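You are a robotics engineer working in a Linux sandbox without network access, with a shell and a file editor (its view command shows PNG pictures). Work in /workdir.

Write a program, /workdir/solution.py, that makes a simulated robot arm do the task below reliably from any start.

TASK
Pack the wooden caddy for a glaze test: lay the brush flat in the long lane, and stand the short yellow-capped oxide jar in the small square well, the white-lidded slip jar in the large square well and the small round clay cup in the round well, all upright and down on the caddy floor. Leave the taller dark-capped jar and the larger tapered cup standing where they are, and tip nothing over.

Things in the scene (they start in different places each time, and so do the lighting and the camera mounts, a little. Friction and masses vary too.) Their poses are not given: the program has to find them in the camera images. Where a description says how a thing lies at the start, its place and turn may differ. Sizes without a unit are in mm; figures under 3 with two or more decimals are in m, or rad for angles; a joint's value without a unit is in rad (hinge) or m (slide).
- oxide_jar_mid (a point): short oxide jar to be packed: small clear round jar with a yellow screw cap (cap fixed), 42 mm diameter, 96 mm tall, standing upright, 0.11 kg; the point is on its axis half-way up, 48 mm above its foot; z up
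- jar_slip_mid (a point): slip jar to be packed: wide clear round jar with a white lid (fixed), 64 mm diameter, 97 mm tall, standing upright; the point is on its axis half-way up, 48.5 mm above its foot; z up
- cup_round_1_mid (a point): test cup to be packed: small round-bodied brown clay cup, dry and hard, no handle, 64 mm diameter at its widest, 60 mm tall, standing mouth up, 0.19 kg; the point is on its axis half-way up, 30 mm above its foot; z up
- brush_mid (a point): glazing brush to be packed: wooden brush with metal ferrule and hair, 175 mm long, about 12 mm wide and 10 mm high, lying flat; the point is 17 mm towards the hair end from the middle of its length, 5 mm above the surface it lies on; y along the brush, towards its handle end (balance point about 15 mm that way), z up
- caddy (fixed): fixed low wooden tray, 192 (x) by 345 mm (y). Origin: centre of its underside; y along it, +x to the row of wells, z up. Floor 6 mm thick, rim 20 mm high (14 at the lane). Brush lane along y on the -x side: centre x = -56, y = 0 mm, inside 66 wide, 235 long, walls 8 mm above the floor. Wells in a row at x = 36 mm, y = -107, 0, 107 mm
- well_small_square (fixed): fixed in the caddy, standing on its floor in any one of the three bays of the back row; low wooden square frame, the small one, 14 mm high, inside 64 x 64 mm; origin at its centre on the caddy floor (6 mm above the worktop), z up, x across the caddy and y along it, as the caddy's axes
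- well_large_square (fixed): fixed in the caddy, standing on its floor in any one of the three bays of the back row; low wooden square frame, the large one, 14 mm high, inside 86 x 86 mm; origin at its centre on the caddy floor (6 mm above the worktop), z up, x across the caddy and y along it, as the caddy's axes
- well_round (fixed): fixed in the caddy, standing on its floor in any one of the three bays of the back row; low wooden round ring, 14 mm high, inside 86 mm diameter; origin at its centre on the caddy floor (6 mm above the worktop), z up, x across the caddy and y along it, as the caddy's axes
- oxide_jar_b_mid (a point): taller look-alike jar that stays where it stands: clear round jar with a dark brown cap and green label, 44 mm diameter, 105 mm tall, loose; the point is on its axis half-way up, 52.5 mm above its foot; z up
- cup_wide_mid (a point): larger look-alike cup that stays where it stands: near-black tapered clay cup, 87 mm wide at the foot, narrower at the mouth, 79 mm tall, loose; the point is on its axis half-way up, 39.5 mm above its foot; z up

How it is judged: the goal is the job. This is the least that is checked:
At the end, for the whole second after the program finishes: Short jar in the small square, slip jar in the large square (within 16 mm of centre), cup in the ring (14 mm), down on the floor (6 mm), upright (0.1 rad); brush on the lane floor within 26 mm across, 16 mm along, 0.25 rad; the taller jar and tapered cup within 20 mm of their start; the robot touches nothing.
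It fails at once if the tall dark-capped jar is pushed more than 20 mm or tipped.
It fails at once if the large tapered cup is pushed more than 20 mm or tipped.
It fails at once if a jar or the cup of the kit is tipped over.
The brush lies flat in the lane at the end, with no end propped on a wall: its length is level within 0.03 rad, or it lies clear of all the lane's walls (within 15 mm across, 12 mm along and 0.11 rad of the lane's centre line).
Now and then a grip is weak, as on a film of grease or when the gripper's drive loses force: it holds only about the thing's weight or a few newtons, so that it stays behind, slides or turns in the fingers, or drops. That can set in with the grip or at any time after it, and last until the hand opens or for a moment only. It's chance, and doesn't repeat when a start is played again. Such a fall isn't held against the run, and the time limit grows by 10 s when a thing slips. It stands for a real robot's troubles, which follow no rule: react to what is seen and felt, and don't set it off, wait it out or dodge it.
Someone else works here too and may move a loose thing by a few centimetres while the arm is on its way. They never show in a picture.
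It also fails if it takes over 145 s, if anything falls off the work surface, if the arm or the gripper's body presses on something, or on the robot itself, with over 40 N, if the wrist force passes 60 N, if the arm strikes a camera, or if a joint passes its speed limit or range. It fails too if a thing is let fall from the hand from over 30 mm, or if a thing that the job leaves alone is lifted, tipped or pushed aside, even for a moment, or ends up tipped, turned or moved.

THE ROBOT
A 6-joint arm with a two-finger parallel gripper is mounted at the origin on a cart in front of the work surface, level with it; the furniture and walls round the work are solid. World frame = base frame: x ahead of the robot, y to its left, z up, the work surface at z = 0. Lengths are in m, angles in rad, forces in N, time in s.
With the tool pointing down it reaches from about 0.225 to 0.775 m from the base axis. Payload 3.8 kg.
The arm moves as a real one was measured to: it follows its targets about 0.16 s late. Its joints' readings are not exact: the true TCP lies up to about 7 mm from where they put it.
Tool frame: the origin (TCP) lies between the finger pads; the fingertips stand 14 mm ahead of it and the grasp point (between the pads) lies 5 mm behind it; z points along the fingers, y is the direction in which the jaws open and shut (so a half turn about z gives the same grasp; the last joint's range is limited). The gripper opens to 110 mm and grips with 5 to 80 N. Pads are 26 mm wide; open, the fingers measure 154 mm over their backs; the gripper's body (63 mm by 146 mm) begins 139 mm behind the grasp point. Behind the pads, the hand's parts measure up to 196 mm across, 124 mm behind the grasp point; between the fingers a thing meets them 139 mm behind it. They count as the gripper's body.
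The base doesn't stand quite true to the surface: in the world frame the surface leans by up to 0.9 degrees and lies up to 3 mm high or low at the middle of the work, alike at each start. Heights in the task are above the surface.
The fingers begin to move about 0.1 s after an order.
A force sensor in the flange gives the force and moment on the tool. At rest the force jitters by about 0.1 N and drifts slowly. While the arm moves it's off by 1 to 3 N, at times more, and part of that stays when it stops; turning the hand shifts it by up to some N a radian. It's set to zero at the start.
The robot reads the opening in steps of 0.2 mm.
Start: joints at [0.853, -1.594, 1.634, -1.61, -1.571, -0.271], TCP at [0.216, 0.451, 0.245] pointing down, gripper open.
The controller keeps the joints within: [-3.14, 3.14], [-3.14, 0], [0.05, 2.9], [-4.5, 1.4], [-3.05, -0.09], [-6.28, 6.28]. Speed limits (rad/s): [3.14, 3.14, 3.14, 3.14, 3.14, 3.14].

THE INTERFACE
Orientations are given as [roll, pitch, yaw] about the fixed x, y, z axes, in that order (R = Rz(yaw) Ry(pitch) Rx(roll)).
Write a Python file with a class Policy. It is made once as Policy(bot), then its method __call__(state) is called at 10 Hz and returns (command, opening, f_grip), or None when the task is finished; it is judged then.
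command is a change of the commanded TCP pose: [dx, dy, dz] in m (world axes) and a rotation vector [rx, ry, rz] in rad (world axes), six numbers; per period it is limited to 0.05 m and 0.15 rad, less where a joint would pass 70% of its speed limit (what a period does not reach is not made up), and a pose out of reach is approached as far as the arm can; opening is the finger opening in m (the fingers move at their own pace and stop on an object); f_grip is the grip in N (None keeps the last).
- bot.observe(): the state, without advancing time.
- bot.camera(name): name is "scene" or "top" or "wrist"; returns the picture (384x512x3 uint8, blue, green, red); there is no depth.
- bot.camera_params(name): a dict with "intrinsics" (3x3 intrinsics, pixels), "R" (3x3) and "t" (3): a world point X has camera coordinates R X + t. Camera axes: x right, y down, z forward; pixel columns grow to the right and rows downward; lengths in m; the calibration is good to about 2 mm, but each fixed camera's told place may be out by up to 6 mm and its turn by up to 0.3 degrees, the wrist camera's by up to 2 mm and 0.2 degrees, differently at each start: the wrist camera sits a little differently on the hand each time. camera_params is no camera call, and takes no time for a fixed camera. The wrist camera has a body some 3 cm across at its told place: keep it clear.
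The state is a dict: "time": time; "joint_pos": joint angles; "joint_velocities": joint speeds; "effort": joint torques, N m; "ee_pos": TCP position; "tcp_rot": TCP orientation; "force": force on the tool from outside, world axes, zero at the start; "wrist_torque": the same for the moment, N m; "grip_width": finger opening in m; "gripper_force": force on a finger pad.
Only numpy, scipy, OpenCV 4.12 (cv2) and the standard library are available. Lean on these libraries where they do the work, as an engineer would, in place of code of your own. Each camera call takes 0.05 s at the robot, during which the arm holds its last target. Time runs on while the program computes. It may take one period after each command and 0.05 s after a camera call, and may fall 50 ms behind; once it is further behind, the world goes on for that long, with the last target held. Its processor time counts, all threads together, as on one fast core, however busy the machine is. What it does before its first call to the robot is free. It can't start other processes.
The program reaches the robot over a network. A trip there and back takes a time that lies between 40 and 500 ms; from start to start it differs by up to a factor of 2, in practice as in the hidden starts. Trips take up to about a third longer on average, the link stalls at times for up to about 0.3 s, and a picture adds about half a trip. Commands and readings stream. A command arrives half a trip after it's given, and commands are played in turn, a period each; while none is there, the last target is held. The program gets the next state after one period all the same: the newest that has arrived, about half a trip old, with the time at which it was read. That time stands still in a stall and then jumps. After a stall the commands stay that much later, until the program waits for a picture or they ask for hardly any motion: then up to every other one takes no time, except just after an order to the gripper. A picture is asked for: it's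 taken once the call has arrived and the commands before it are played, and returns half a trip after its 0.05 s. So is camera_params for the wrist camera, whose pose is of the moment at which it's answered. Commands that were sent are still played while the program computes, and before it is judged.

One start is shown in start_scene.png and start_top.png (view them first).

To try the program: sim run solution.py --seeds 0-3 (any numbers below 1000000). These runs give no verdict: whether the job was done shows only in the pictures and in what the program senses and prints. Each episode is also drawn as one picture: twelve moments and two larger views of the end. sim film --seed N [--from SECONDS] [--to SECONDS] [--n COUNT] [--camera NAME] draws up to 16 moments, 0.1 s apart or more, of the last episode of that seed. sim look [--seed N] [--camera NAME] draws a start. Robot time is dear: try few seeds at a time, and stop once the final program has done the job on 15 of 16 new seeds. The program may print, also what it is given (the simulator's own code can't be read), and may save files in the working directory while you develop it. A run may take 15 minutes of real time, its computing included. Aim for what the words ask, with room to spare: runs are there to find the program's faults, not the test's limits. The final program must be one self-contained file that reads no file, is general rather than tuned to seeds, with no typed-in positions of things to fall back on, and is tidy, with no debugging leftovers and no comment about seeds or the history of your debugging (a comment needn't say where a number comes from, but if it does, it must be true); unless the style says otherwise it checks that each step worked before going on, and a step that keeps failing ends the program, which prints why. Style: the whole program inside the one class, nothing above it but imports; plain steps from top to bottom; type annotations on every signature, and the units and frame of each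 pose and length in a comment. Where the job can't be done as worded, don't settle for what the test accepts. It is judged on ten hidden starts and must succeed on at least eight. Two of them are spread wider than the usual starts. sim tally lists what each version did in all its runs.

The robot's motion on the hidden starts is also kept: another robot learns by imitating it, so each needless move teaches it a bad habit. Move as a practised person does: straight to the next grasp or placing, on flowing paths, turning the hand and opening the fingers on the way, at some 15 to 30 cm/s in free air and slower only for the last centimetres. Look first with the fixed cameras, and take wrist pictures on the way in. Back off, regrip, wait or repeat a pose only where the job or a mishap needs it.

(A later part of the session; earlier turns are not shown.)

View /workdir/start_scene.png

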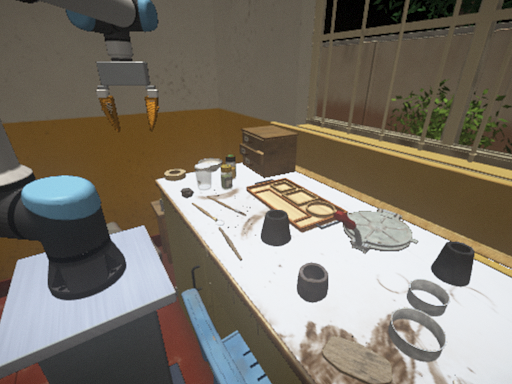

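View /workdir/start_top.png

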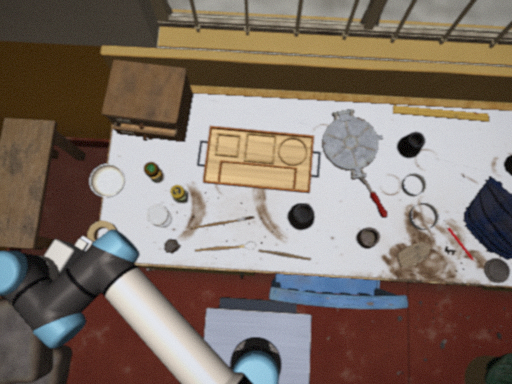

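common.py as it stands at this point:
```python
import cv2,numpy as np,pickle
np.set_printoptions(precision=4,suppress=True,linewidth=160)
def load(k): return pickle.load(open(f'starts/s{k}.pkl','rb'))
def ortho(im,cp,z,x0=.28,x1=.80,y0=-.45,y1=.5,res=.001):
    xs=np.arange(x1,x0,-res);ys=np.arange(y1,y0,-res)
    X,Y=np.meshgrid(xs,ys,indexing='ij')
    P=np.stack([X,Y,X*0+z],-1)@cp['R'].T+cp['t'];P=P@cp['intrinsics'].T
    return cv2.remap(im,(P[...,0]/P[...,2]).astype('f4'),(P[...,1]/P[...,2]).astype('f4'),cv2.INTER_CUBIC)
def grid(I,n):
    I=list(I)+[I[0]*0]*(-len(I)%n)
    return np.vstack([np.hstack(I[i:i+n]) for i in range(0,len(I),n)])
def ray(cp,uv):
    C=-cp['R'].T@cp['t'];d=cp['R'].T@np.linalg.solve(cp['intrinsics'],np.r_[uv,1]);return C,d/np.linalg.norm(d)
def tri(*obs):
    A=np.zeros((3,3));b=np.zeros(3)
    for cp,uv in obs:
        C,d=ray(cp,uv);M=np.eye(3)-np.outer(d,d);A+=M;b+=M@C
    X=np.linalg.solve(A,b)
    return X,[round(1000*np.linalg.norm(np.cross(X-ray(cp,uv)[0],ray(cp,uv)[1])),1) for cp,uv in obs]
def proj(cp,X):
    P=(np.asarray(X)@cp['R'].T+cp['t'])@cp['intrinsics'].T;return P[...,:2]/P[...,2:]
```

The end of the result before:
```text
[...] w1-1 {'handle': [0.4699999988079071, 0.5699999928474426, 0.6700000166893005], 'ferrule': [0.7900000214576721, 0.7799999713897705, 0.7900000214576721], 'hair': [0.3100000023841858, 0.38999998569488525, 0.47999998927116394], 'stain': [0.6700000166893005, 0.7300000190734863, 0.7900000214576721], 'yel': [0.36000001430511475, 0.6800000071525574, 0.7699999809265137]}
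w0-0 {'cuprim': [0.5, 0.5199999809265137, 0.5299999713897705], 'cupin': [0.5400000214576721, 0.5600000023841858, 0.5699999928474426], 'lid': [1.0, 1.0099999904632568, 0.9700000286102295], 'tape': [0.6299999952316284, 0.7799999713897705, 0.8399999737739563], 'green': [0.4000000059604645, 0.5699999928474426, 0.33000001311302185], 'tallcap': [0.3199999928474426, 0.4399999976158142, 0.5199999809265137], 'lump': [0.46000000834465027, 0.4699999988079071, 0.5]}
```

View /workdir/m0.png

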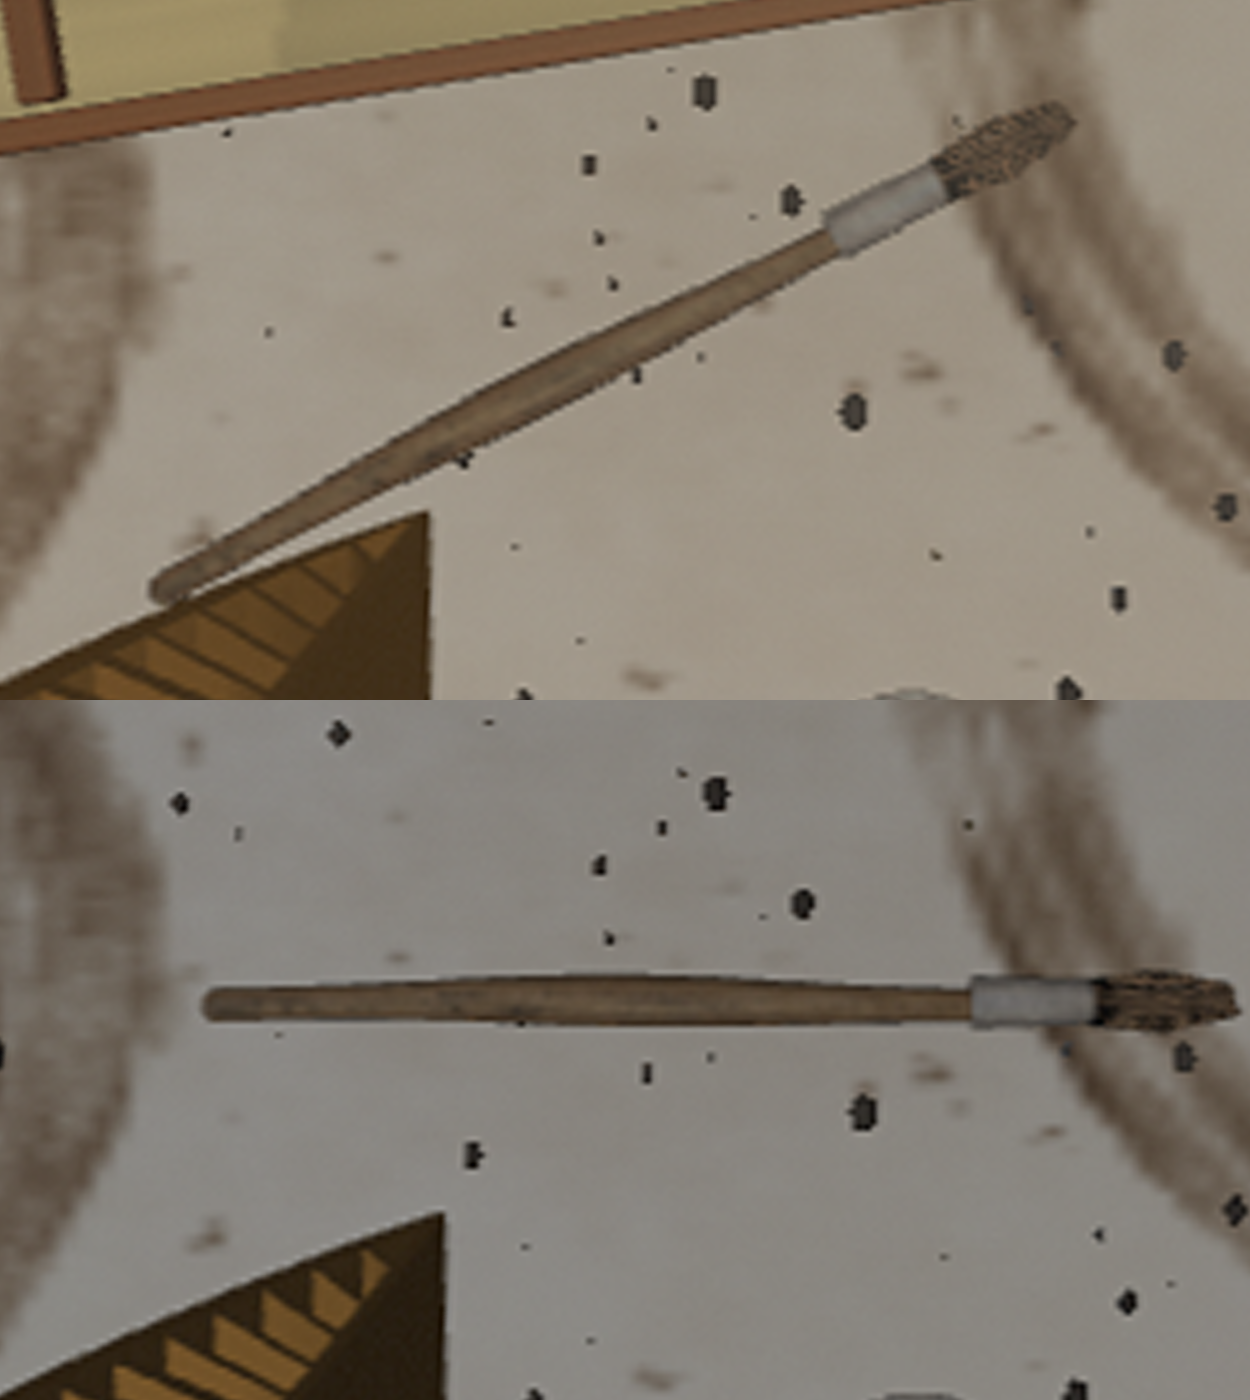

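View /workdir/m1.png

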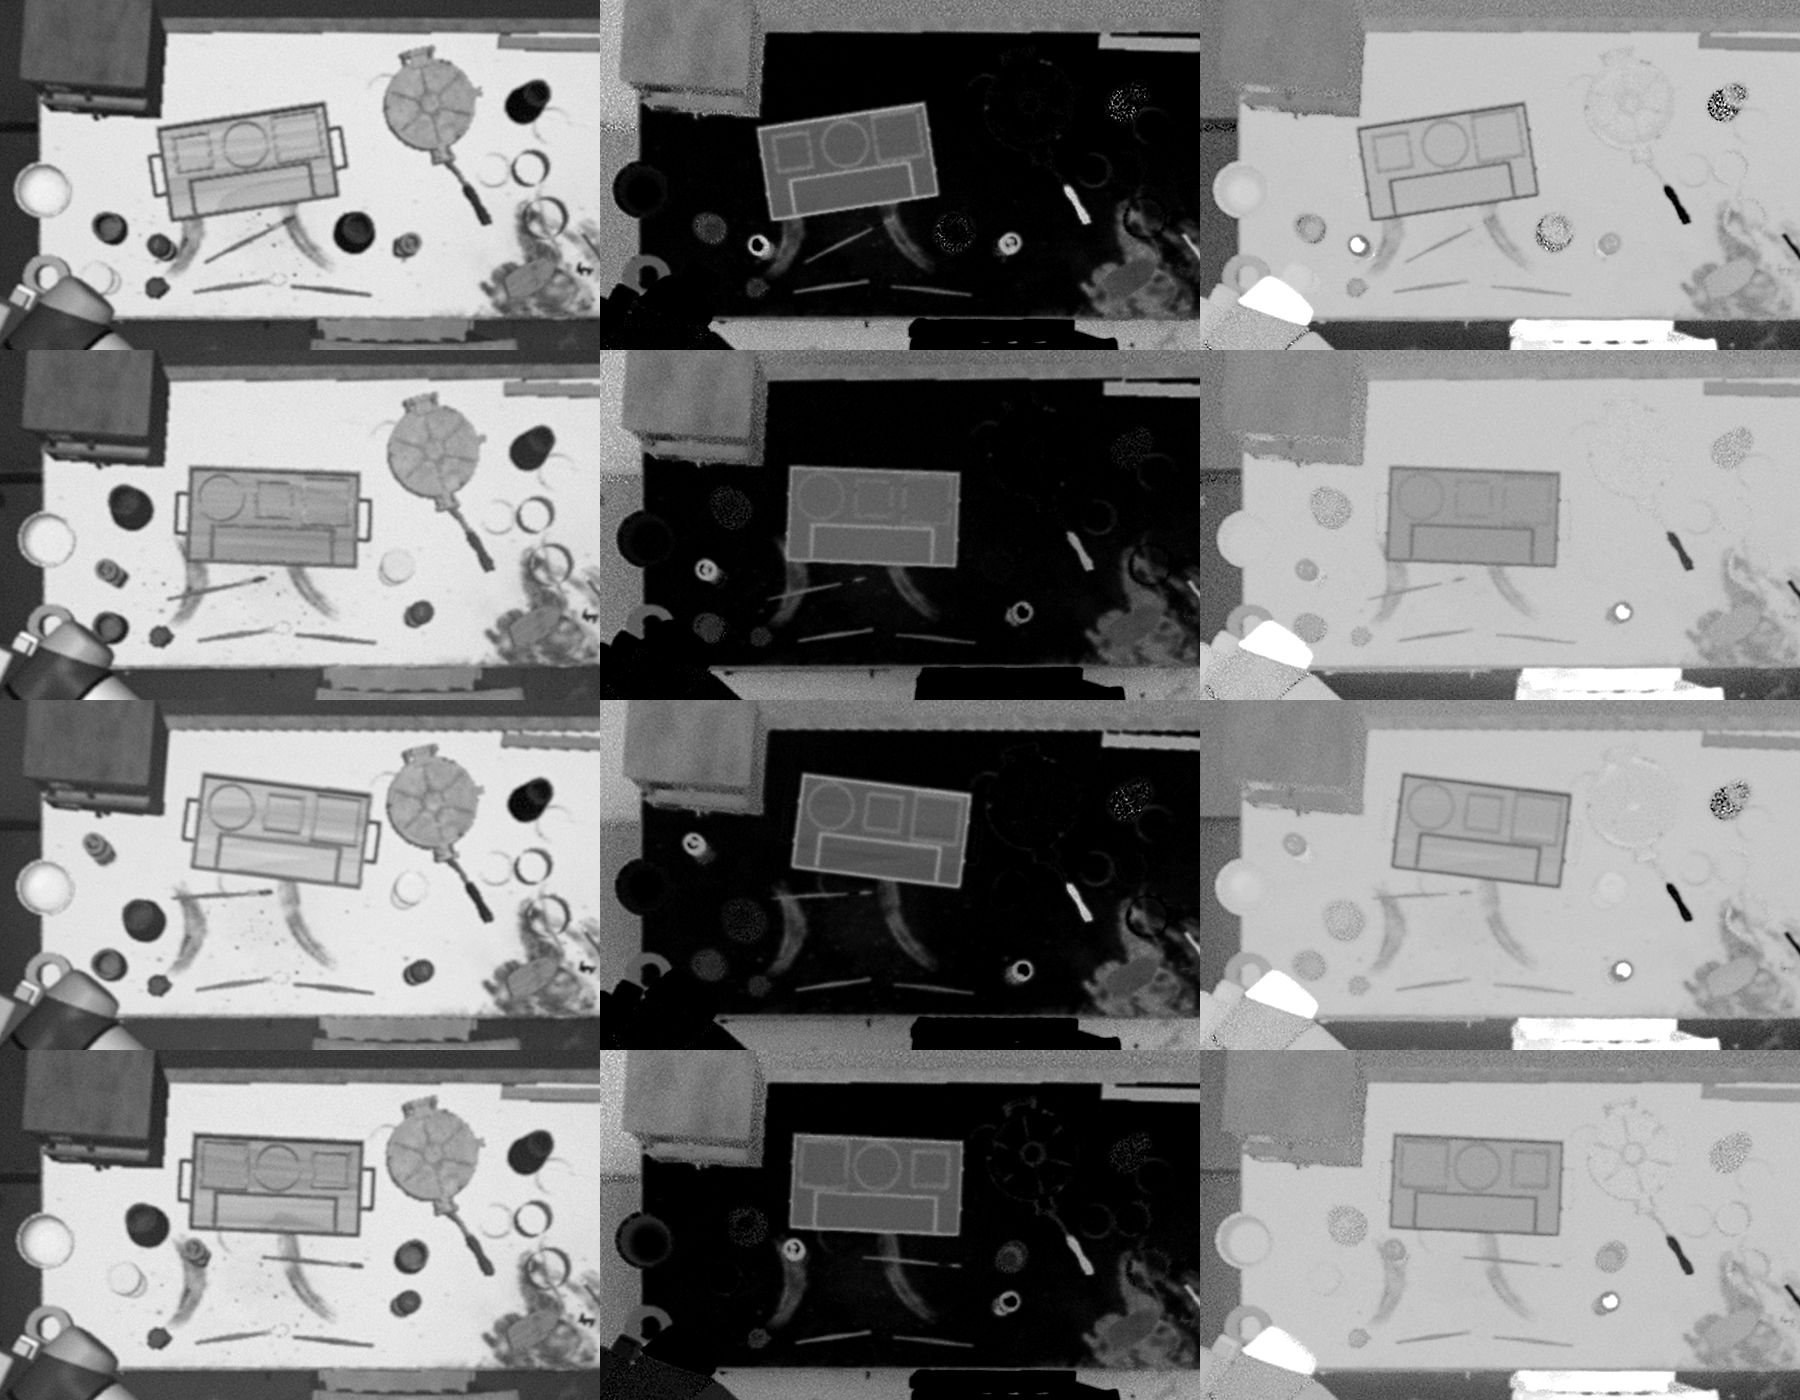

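```bash
cd /workdir; cat > perc.py <<'E'
import itertools
from types import SimpleNamespace
from typing import Any, Generator, Optional

import cv2
import numpy as np
from scipy.interpolate import BSpline
from scipy.spatial.transform import Rotation


class Policy:
    TABLE = 0.0044
    FLOOR = TABLE + 0.006
    REACH = (0.225, 0.775)
    BAYS = (-0.107, 0.0, 0.107)
    WELL_ROW = 0.036
    LANE = -0.056
    JARS = ("oxide jar", "slip jar", "cup")

    def __init__(self, bot: Any) -> None:
        self.bot = bot
        self.shapes = {
            "tall jar": self.round_shape(0.105, (0.021,), 0.022, 0.003, "green", 0.006),
            "oxide jar": self.round_shape(0.096, (0.0195,), 0.021, 0.003, "yellow", 0.0155),
            "tapered cup": self.round_shape(0.079, (0.029,), 0.0435, 0.006, "black", 0.024),
            "cup": self.round_shape(0.060, (0.027, 0.0195), 0.032, 0.020, "clay", 0.022),
            "slip jar": self.round_shape(0.097, (0.031,), 0.027, 0.002, "white", 0.018),
            "brush": self.brush_shape(),
        }
        self.things = {}

    @staticmethod
    def arc(radius: float, z: float, count: int, half_angle: float = np.pi) -> np.ndarray:
        a = np.linspace(-half_angle, half_angle, count)
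        return np.c_[radius * np.cos(a), radius * np.sin(a), np.full(count, z)]

    @staticmethod
    def outline(lines: list[np.ndarray], spacing: float) -> np.ndarray:
        pieces = []
        for line in lines:
            for a, b in zip(np.array(line[:-1]), np.array(line[1:])):
                length = np.linalg.norm(b - a)
                count = max(1, round(length / spacing))
                mid = a + np.outer((np.arange(count) + 0.5) / count, b - a)
                pieces.append(np.stack([mid, mid + 0.001 * (b - a) / length]))
        return np.concatenate(pieces, axis=1)

    def round_shape(self, height, rims, belly, belly_z, colour, patch):
        lines = [self.arc(rim, height, 29) for rim in rims] + [self.arc(belly, belly_z, 11, 1.3)]
        lines += [[(0, side * belly, belly_z), (0, side * rims[0], height)] for side in (-1, 1)]
        return SimpleNamespace(round=True, height=height, radius=max(belly, rims[0]),
                               edges=self.outline(lines, 0.012),
                               patches=[(colour, self.arc(patch, height, 9)[1:])])

    def brush_shape(self):
        profile = [(-0.103, 0.0032), (-0.078, 0.0033), (-0.018, 0.005), (0.050, 0.003),
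                   (0.051, 0.0048), (0.075, 0.0048), (0.087, 0.006), (0.102, 0.0035)]
        lines = [[(x, side * half, 0.005) for x, half in profile] for side in (-1, 1)]
        lines += [[(x, y, 0.007) for y in np.linspace(-0.002, 0.002, 4)] for x in (-0.1035, 0.051, 0.075)]
        axis = lambda a, b, n: np.linspace((a, 0, 0.006), (b, 0, 0.006), n)
        return SimpleNamespace(round=False, height=0.010, radius=0.005, edges=self.outline(lines, 0.008),
                               patches=[("wood", axis(-0.098, 0.045, 12)), ("steel", axis(0.056, 0.070, 3)),
                                        ("wood", axis(0.080, 0.098, 3))])

    def box(self, x, y, hx, hy, z):
        return [(x + i * hx, y + j * hy, z) for i, j in ((-1, -1), (1, -1), (1, 1), (-1, 1), (-1, -1))]

    def caddy_shape(self, order=()):
        lines = []
        for wall in (0.0, 0.007):
            x, y = 0.096 - wall, 0.1725 - wall
            lines += [[(-x, -y, 0.02), (x, -y, 0.02), (x, y, 0.02), (-x, y, 0.02)], [(-x, -y, 0.014), (-x, y, 0.014)]]
        for wall in (0.0, 0.006):
            x, y = self.LANE + 0.033 + wall, 0.1175 + wall
            lines.append([(-0.089, -y, 0.014), (x, -y, 0.014), (x, y, 0.014), (-0.089, y, 0.014)])
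        for name, y in zip(order, self.BAYS):
            for half in np.array([0.0, 0.005]) + (0.032 if name == "oxide jar" else 0.043):
                ring = self.arc(half, 0.02, 25) + (self.WELL_ROW, y, 0)
                lines.append(ring if name == "cup" else self.box(self.WELL_ROW, y, half, half, 0.02))
        return SimpleNamespace(round=False, edges=self.outline(lines, 0.012), patches=[])

    @staticmethod
    def ramp(value, low, high):
        return np.clip((value - low) / (high - low), 0, 1)

    def make_view(self, image, params):
        image = image.astype(np.float32)
        sparse = image[::4, ::4].reshape(-1, 3)
        dimmest = sparse.min(axis=1)
        image = cv2.GaussianBlur(image / np.median(sparse[dimmest >= np.percentile(dimmest, 90)], axis=0), None, 0.7)
        gx, gy = cv2.Sobel(image, -1, 1, 0), cv2.Sobel(image, -1, 0, 1)
        adder = np.ones((1, 3))
        tensor = cv2.transform(gx * gx - gy * gy, adder) + 2j * cv2.transform(gx * gy, adder)
        strength = np.abs(tensor)
        edges = tensor / (cv2.dilate(strength, np.ones((3, 3))) + 2 * np.median(strength[::4, ::4]))
        blue, green, red = cv2.split(image)
        grey, warm = (blue + green + red) / 3, red - blue
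        ramp = self.ramp
        maps = {
            "edges": edges,
            "green": ramp(green - np.maximum(red, blue), 0.02, 0.08),
            "yellow": ramp(green - blue, 0.12, 0.25) * ramp(green / (red + 0.01), 0.70, 0.78),
            "black": ramp(grey, 0.55, 0.40) * ramp(abs(warm), 0.14, 0.07),
            "clay": ramp(grey, 0.75, 0.62) * ramp(abs(warm - 0.04), 0.18, 0.10),
            "white": ramp(grey, 0.75, 0.88) * ramp(abs(warm), 0.22, 0.12),
            "wood": ramp(grey, 0.85, 0.70) * ramp(warm, 0.02, 0.07),
            "steel": ramp(warm, 0.09, 0.04) * ramp(grey, 0.97, 0.90),
            "tan": ramp(warm, 0.15, 0.2)*ramp(red,.5,.6),
            "red": ramp(red / (green + 0.01), 1.4, 1.6),
            "grey": grey,
        }
        return SimpleNamespace(maps={k: np.pad(m, 1) for k, m in maps.items()},
                               matrix=params["intrinsics"] @ np.c_[params["R"], params["t"]],
                               eye=-params["R"].T @ params["t"])

    @staticmethod
    def pixels(view, poses, points):
        """Pixels (column + 1j * row) of a shape's points for each pose; (poses, points)."""
        p = view.matrix
        cos, sin = np.cos(poses[:, 3:]), np.sin(poses[:, 3:])
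        columns = [cos * p[:, 0] + sin * p[:, 1], cos * p[:, 1] - sin * p[:, 0],
                   np.broadcast_to(p[:, 2], (len(poses), 3)), poses[:, :3] @ p[:, :3].T + p[:, 3]]
        u, v, w = np.stack(columns, axis=-1).transpose(1, 0, 2).astype(np.float32) @ np.c_[points, np.ones(len(points))].T.astype(np.float32)
        return (u + 1j * v) / np.maximum(w, 0.01)

    @staticmethod
    def sample(view, name, pixels):
        plane = view.maps[name]
        rows = np.clip(pixels.imag + 1.5, 0, plane.shape[0] - 1).astype(np.int32)
        columns = np.clip(pixels.real + 1.5, 0, plane.shape[1] - 1).astype(np.int32)
        return plane[rows, columns]

    def colour_match(self, view, shape, poses):
        match = np.ones(len(poses))
        for colour, points in shape.patches:
            match *= self.sample(view, colour, self.pixels(view, poses, points)).mean(axis=1)
        return match

    def edge_match(self, view, shape, poses):
        if shape.round:
            poses = np.c_[poses[:, :3], np.arctan2(view.eye[1] - poses[:, 1], view.eye[0] - poses[:, 0])]
        at, ahead = (self.pixels(view, poses, points) for points in shape.edges)
        along = np.conj(ahead - at)
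        return -(self.sample(view, "edges", at) * along ** 2 / (abs(along) ** 2 + 1e-9)).real.mean(axis=1)

    def match(self, view, shape, poses):
        score = self.colour_match(view, shape, poses)
        likely = score > 0.3
        score[~likely] = 0
        score[likely] = np.sqrt(score[likely]) * self.edge_match(view, shape, poses[likely])
        return score

    @staticmethod
    def spread(pose, span, step):
        axes = [c + d * np.arange(-round(s / d), round(s / d) + 1) for c, s, d in zip(pose, span, step)]
        return np.stack(np.meshgrid(*axes, indexing="ij"), axis=-1).reshape(-1, 4)

    def best_fit(self, view, shape, poses, step):
        """step: grid spacing, 0 for fixed axis"""
        step = np.array(step, float)
        for _ in range(3):
            score = self.match(view, shape, poses)
            pose = poses[score.argmax()]
            poses = self.spread(pose, step, np.where(step > 0, step / 2, 1))
            step = step / 2
        return pose, score.max()
E
cat > t1.py <<'E'
from common import *
import time,sys
from perc import Policy
P=Policy(None)
def peaks(poses,sc,n,sep):
    out=[];sc=sc.copy()
    for i in range(n):
        j=sc.argmax();out.append(poses[j]);sc[np.linalg.norm(poses[:,:2]-poses[j,:2],axis=1)<sep]=-1
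    return out
G=P.spread([.52,0,P.TABLE,0],[.24,.56,0,0],[.003,.003,1,1]);G=G[np.hypot(G[:,0],G[:,1])<.775]
I=[]
for k in range(24):
    d=load(k);t=time.time();V={n:P.make_view(*d[n]) for n in ('top','scene','wrist')};t1=time.time()-t
    im=ortho(*d['top'],.004,res=.0015);px=lambda p:(int((.5-p[1])/.0015),int((.8-p[0])/.0015))
    line=f'{k} {t1:.2f} '
    free=np.ones(len(G),bool)
    for ci,(name,sh) in enumerate(P.shapes.items()):
        t=time.time();res=[]
        for vn in ('top','wrist') if sh.round else ('top',):
            v=V[vn];g=G[free]
            if not sh.round:
                g=g[P.sample(v,'wood',P.pixels(v,g,np.array([[0,0,.006]])))[:,0]>.9]
                w=P.sample(v,'white',P.pixels(v,g,P.arc(.011,.005,9))).mean(1);g=g[w>.05]
                a=np.arange(0,2*np.pi,.04);g=np.repeat(g,len(a),0);g[:,3]=np.tile(a,len(g)//len(a))
            sc=P.match(v,sh,g)
            for p in peaks(g,sc,3,.03):
                q,s=P.best_fit(v,sh,p[None],[.003,.003,0,0 if sh.round else .04])
                s2=P.edge_match(V['scene'],sh,P.spread(q,[.015,.015,0,0],[.003,.003,1,1])).max()
                res.append((s+.5*s2*(s>.1),s,s2,vn,q))
        res.sort(key=lambda r:-r[0]);b=res[0];o=[r for r in res if np.linalg.norm(r[4][:2]-b[4][:2])>.03][0]
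        free&=np.linalg.norm(G[:,:2]-b[4][:2],axis=1)>sh.radius+.015
        line+=f'| {name[:4]} {b[3][0]} {b[1]:.2f}+{b[2]:.2f} ({o[1]:.2f}+{o[2]:.2f}) {time.time()-t:.2f}s'
        col=[(0,255,0),(0,255,255),(255,0,255),(0,0,255),(255,0,0),(255,128,0)][ci]
        cv2.circle(im,px(b[4]),int(sh.radius/.0015),col,1)
        if not sh.round: cv2.line(im,px(b[4]),px(b[4][:2]+.1*np.r_[np.cos(b[4][3]),np.sin(b[4][3])]),col,1)
    print(line);I.append(cv2.putText(im,str(k),(5,25),0,1,(0,255,255),2))
cv2.imwrite('m0.png',grid(I[:12],3));cv2.imwrite('m1.png',grid(I[12:],3))
E
OMP_NUM_THREADS=1 python3 t1.py
```

```text
0 0.04 | tall t 0.75+0.47 (0.00+0.11) 0.04s| oxid t 0.73+0.43 (0.40+0.28) 0.04s| tape t 0.70+0.56 (0.36+0.15) 0.04s| cup t 0.55+0.29 (0.27+0.17) 0.06s| slip t 0.50+0.66 (0.47+0.03) 0.15s| brus t 0.59+0.42 (0.30+0.42) 0.43s
1 0.02 | tall t 0.69+0.39 (0.00+0.05) 0.04s| oxid t 0.71+0.48 (0.35+0.19) 0.04s| tape t 0.57+0.36 (0.42+0.24) 0.04s| cup t 0.48+0.37 (0.26+0.30) 0.06s| slip w 0.55+0.53 (0.47+0.03) 0.10s| brus t 0.64+0.46 (0.41+0.40) 0.36s
2 0.03 | tall t 0.74+0.46 (0.00+0.11) 0.04s| oxid t 0.77+0.30 (0.34+0.26) 0.04s| tape t 0.69+0.59 (0.39+0.24) 0.04s| cup t 0.50+0.44 (0.29+0.10) 0.06s| slip t 0.53+0.46 (0.38+0.07) 0.10s| brus t 0.56+0.54 (0.35+0.44) 0.40s
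3 0.02 | tall t 0.71+0.39 (0.00+0.04) 0.04s| oxid t 0.72+0.49 (0.37+0.20) 0.04s| tape t 0.72+0.40 (0.41+0.18) 0.04s| cup t 0.51+0.29 (0.27+0.13) 0.06s| slip t 0.53+0.65 (0.52+0.05) 0.10s| brus t 0.66+0.41 (0.26+0.40) 0.32s
4 0.02 | tall t 0.74+0.46 (0.12+0.17) 0.04s| oxid t 0.70+0.50 (0.42+0.25) 0.04s| tape t 0.65+0.49 (0.41+0.19) 0.04s| cup t 0.50+0.50 (0.28+0.14) 0.06s| slip t 0.48+0.45 (0.37+0.08) 0.10s| brus t 0.66+0.50 (0.35+0.40) 0.39s
5 0.03 | tall t 0.72+0.42 (0.03+0.26) 0.04s| oxid t 0.75+0.58 (0.32+0.28) 0.04s| tape t 0.61+0.49 (0.42+0.22) 0.04s| cup t 0.52+0.32 (0.25+0.11) 0.06s| slip t 0.48+0.64 (0.36+0.08) 0.10s| brus t 0.66+0.51 (0.38+0.37) 0.38s
6 0.02 | tall t 0.74+0.62 (0.00+-0.00) 0.03s| oxid t 0.78+0.43 (0.21+0.19) 0.04s| tape t 0.71+0.56 (0.39+0.24) 0.04s| cup t 0.47+0.30 (0.27+0.24) 0.06s| slip t 0.50+0.62 (0.36+0.05) 0.10s| brus t 0.59+0.45 (0.35+0.45) 0.37s
7 0.03 | tall t 0.74+0.30 (0.00+0.10) 0.04s| oxid t 0.78+0.44 (0.32+0.18) 0.04s| tape t 0.67+0.44 (0.39+0.26) 0.04s| cup t 0.54+0.27 (0.33+0.12) 0.06s| slip t 0.48+0.60 (0.37+0.16) 0.10s| brus t 0.60+0.41 (0.38+0.41) 0.39s
8 0.02 | tall w 0.61+0.41 (0.00+0.07) 0.04s| oxid t 0.73+0.38 (0.24+0.21) 0.04s| tape t 0.73+0.52 (0.40+0.31) 0.04s| cup t 0.51+0.27 (0.28+0.11) 0.06s| slip t 0.49+0.67 (0.46+0.00) 0.10s| brus t 0.60+0.50 (0.33+0.41) 0.38s
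9 0.03 | tall w 0.59+0.42 (0.00+0.05) 0.04s| oxid t 0.78+0.59 (0.37+0.12) 0.05s| tape t 0.62+0.67 (0.42+0.31) 0.04s| cup t 0.51+0.30 (0.24+0.22) 0.06s| slip t 0.43+0.41 (0.33+0.28) 0.10s| brus t 0.54+0.47 (0.37+0.50) 0.39s
10 0.03 | tall t 0.75+0.62 (0.00+0.10) 0.03s| oxid t 0.72+0.42 (0.34+0.19) 0.04s| tape t 0.64+0.49 (0.36+0.13) 0.04s| cup t 0.51+0.41 (0.25+0.18) 0.06s| slip t 0.47+0.66 (0.45+0.01) 0.10s| brus t 0.57+0.44 (0.32+0.40) 0.34s
11 0.02 | tall t 0.75+0.48 (0.00+0.06) 0.04s| oxid t 0.69+0.42 (0.40+0.22) 0.05s| tape w 0.76+0.41 (0.39+0.18) 0.04s| cup t 0.53+0.40 (0.24+0.11) 0.06s| slip t 0.40+0.62 (0.39+0.10) 0.10s| brus t 0.57+0.49 (0.41+0.47) 0.34s
12 0.02 | tall t 0.77+0.46 (0.00+0.04) 0.04s| oxid t 0.62+0.31 (0.35+0.23) 0.04s| tape t 0.70+0.25 (0.39+0.17) 0.04s| cup t 0.52+0.59 (0.25+0.20) 0.06s| slip w 0.66+0.20 (0.37+0.09) 0.10s| brus t 0.35+0.35 (0.33+0.39) 0.36s
13 0.02 | tall t 0.73+0.41 (0.00+0.06) 0.04s| oxid t 0.69+0.35 (0.33+0.13) 0.04s| tape t 0.74+0.35 (0.38+0.27) 0.04s| cup t 0.50+0.23 (0.24+0.17) 0.06s| slip t 0.47+0.69 (0.39+0.13) 0.10s| brus t 0.62+0.53 (0.40+0.37) 0.36s
14 0.02 | tall t 0.73+0.45 (0.00+0.04) 0.03s| oxid t 0.73+0.49 (0.32+0.12) 0.04s| tape t 0.69+0.45 (0.38+0.19) 0.04s| cup t 0.50+0.40 (0.26+0.14) 0.05s| slip t 0.52+0.64 (0.45+0.05) 0.10s| brus t 0.62+0.37 (0.25+0.40) 0.35s
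15 0.02 | tall t 0.73+0.45 (0.00+0.08) 0.04s| oxid t 0.78+0.43 (0.25+0.21) 0.04s| tape t 0.61+0.63 (0.39+0.34) 0.04s| cup t 0.50+0.27 (0.25+0.34) 0.06s| slip w 0.56+0.45 (0.37+0.08) 0.10s| brus t 0.59+0.48 (0.34+0.39) 0.36s
16 0.03 | tall t 0.74+0.42 (0.00+0.11) 0.04s| oxid t 0.76+0.45 (0.32+0.25) 0.04s| tape t 0.58+0.59 (0.40+0.25) 0.04s| cup t 0.45+0.42 (0.27+0.13) 0.06s| slip t 0.52+0.44 (0.35+0.10) 0.10s| brus t 0.58+0.45 (0.33+0.40) 0.37s
17 0.03 | tall t 0.73+0.62 (0.00+0.09) 0.03s| oxid t 0.65+0.46 (0.27+0.25) 0.04s| tape t 0.66+0.46 (0.36+0.18) 0.04s| cup t 0.47+0.51 (0.28+0.11) 0.06s| slip w 0.56+0.49 (0.46+0.06) 0.10s| brus t 0.63+0.39 (0.36+0.40) 0.39s
18 0.03 | tall t 0.69+0.40 (0.00+0.01) 0.03s| oxid t 0.74+0.24 (0.36+0.22) 0.04s| tape t 0.64+0.49 (0.41+0.21) 0.04s| cup t 0.55+0.23 (0.25+0.12) 0.05s| slip t 0.46+0.06 (0.39+0.10) 0.09s| brus t 0.67+0.51 (0.32+0.41) 0.30s
19 0.02 | tall t 0.75+0.44 (0.00+0.06) 0.03s| oxid t 0.73+0.40 (0.36+0.24) 0.04s| tape t 0.61+0.60 (0.40+0.15) 0.04s| cup t 0.54+0.19 (0.25+0.14) 0.05s| slip t 0.41+0.34 (0.43+0.04) 0.09s| brus t 0.65+0.31 (0.36+0.37) 0.36s
20 0.02 | tall t 0.76+0.40 (0.00+0.12) 0.03s| oxid t 0.65+0.32 (0.34+0.25) 0.04s| tape t 0.63+0.59 (0.15+0.58) 0.04s| cup t 0.44+0.38 (0.24+0.15) 0.06s| slip w 0.61+0.36 (0.40+0.13) 0.10s| brus t 0.61+0.39 (0.28+0.33) 0.37s
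21 0.02 | tall t 0.73+0.46 (0.10+0.12) 0.04s| oxid t 0.78+0.51 (0.42+0.23) 0.05s| tape t 0.55+0.63 (0.41+0.18) 0.04s| cup t 0.52+0.47 (0.29+0.19) 0.06s| slip t 0.50+0.38 (0.36+0.10) 0.10s| brus t 0.64+0.53 (0.31+0.38) 0.31s
22 0.02 | tall t 0.72+0.35 (0.00+0.08) 0.03s| oxid t 0.75+0.45 (0.39+0.19) 0.04s| tape t 0.63+0.64 (0.39+0.25) 0.04s| cup t 0.45+0.47 (0.30+0.12) 0.05s| slip t 0.44+0.58 (0.33+0.16) 0.10s| brus t 0.59+0.42 (0.33+0.29) 0.43s
23 0.02 | tall t 0.62+0.44 (0.00+0.11) 0.04s| oxid t 0.70+0.34 (0.41+0.31) 0.04s| tape t 0.73+0.39 (0.38+0.23) 0.04s| cup t 0.42+0.42 (0.24+0.14) 0.05s| slip w 0.60+0.64 (0.38+0.15) 0.10s| brus t 0.53+0.47 (0.31+0.40) 0.33s
```

View /workdir/m0.png

View /workdir/m1.png

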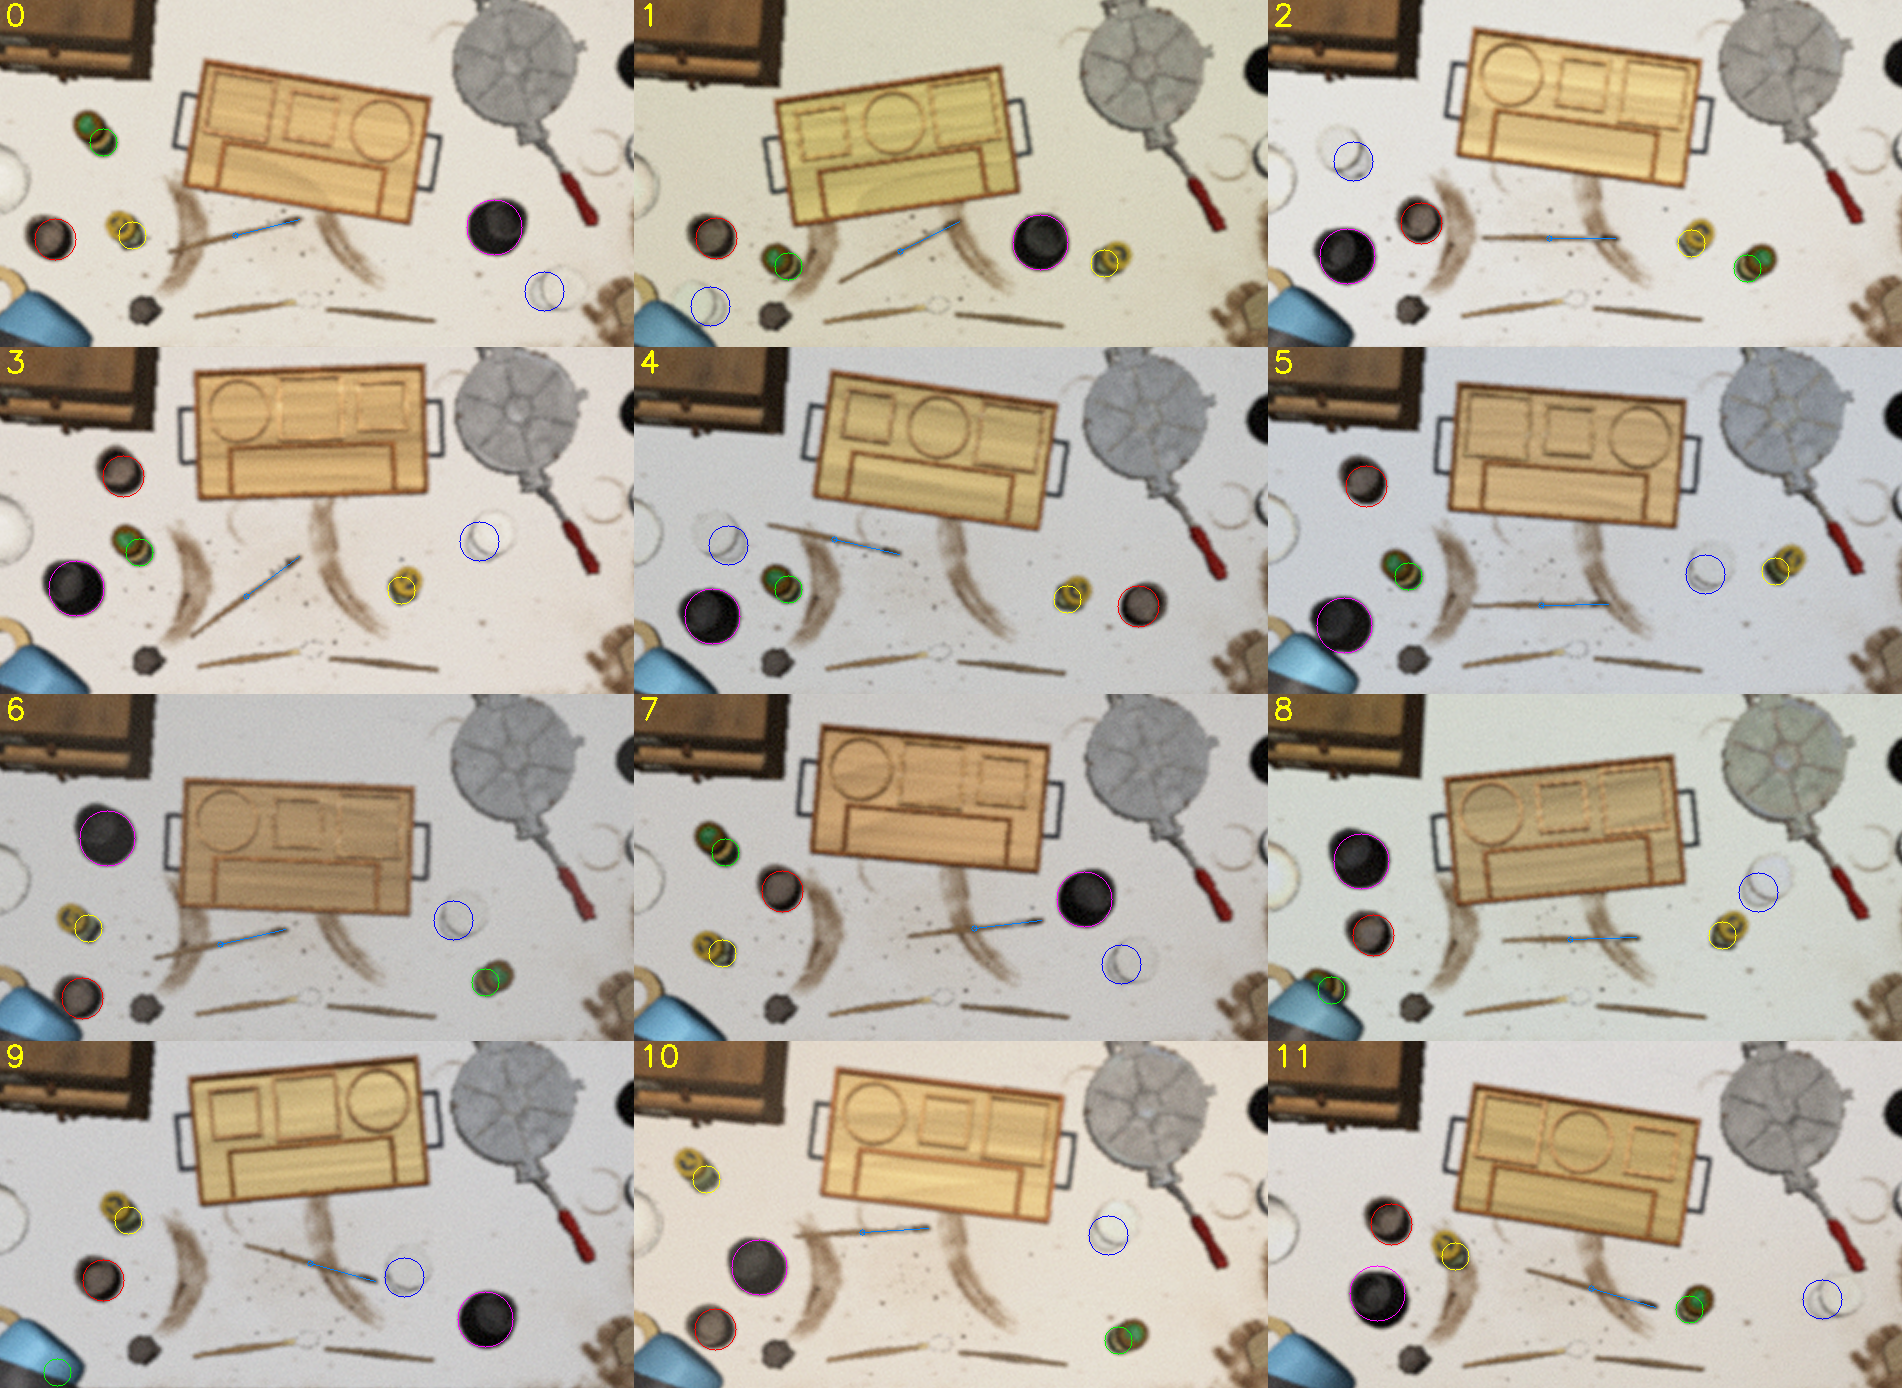

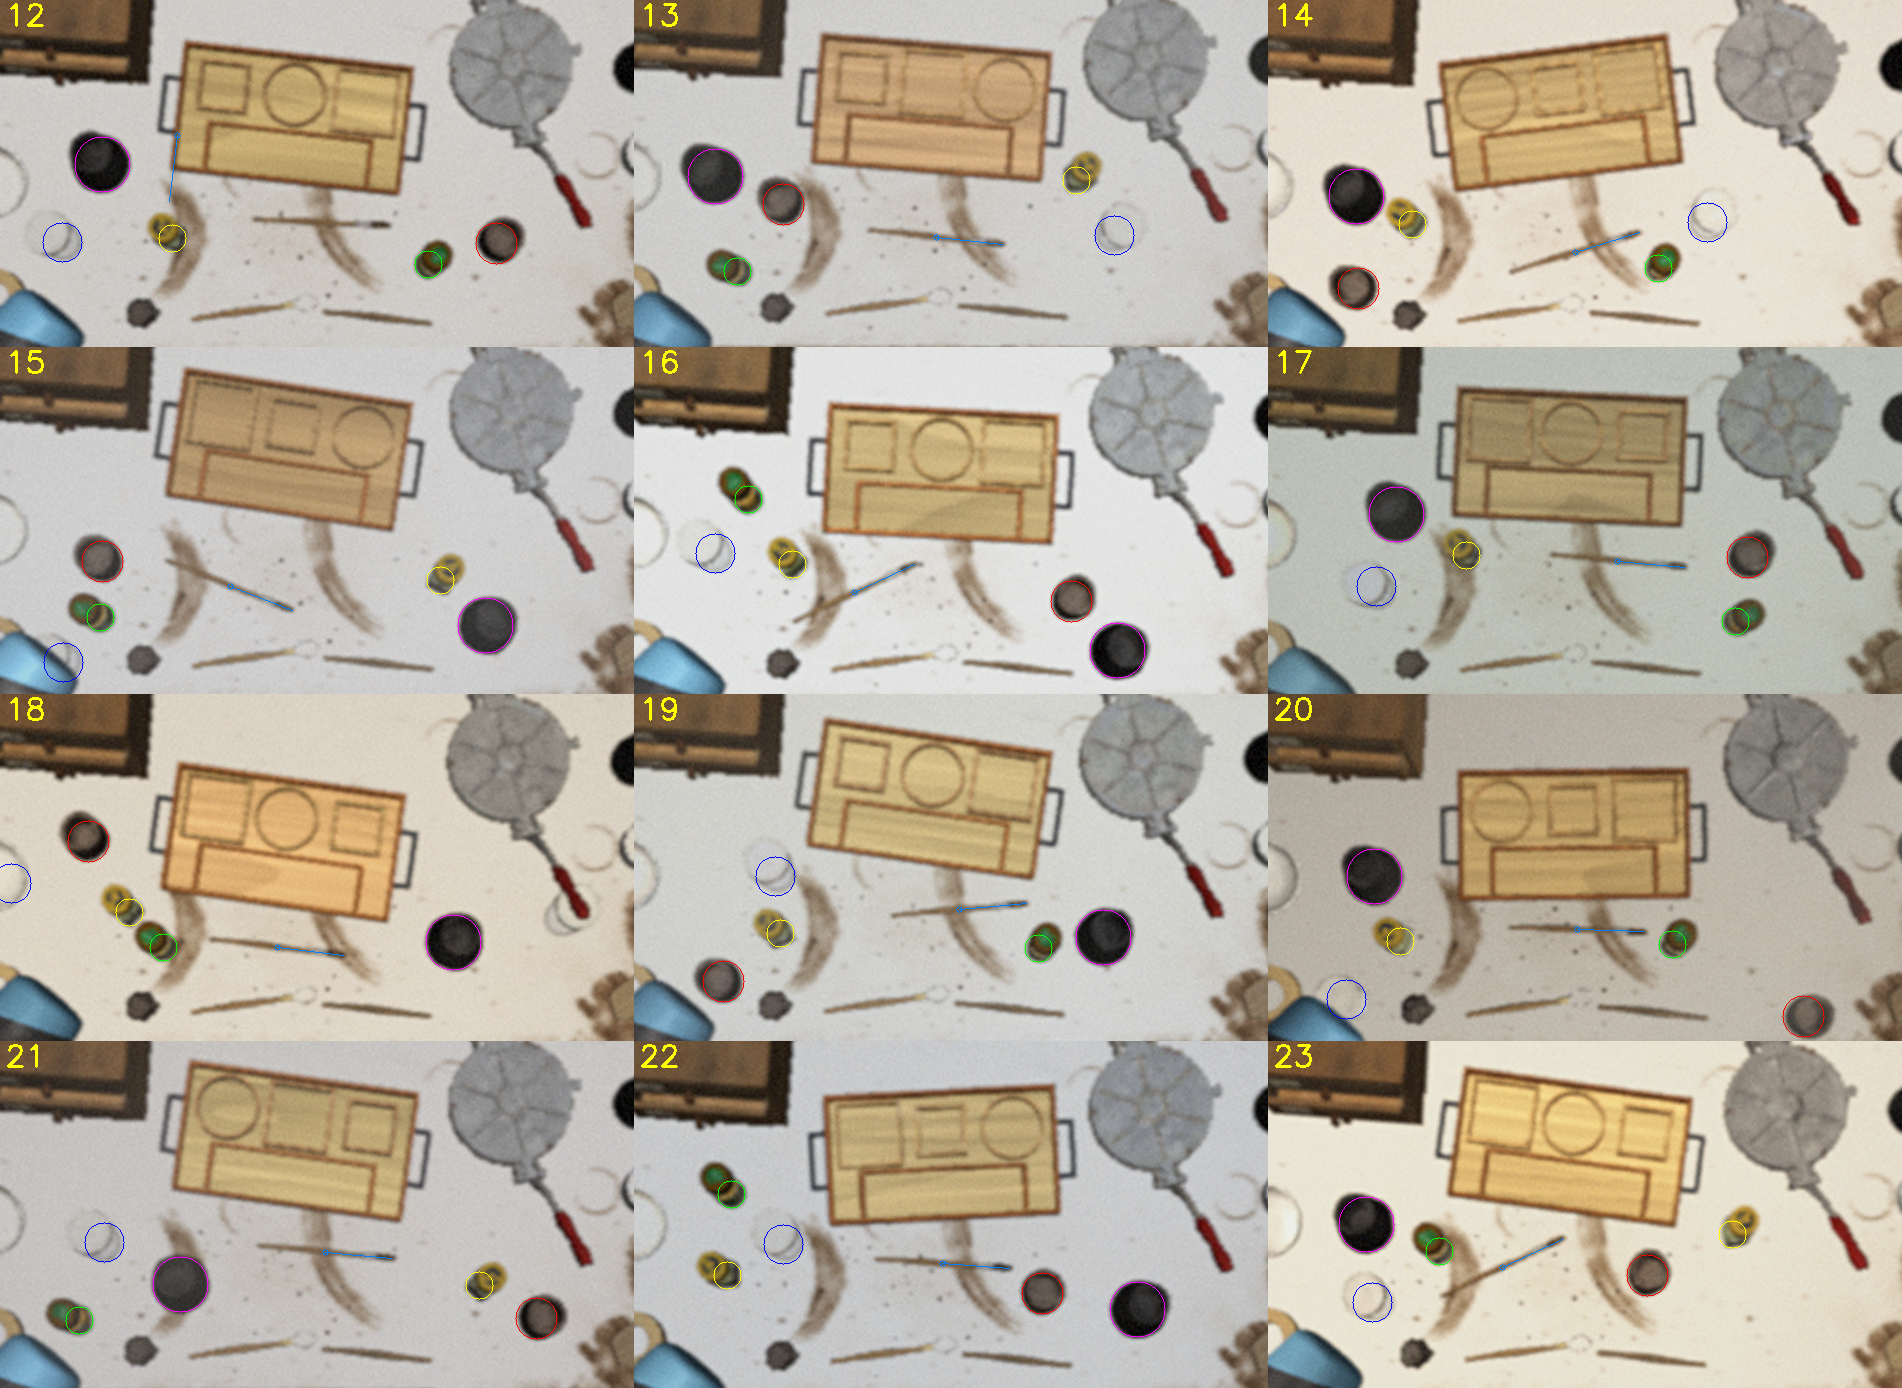

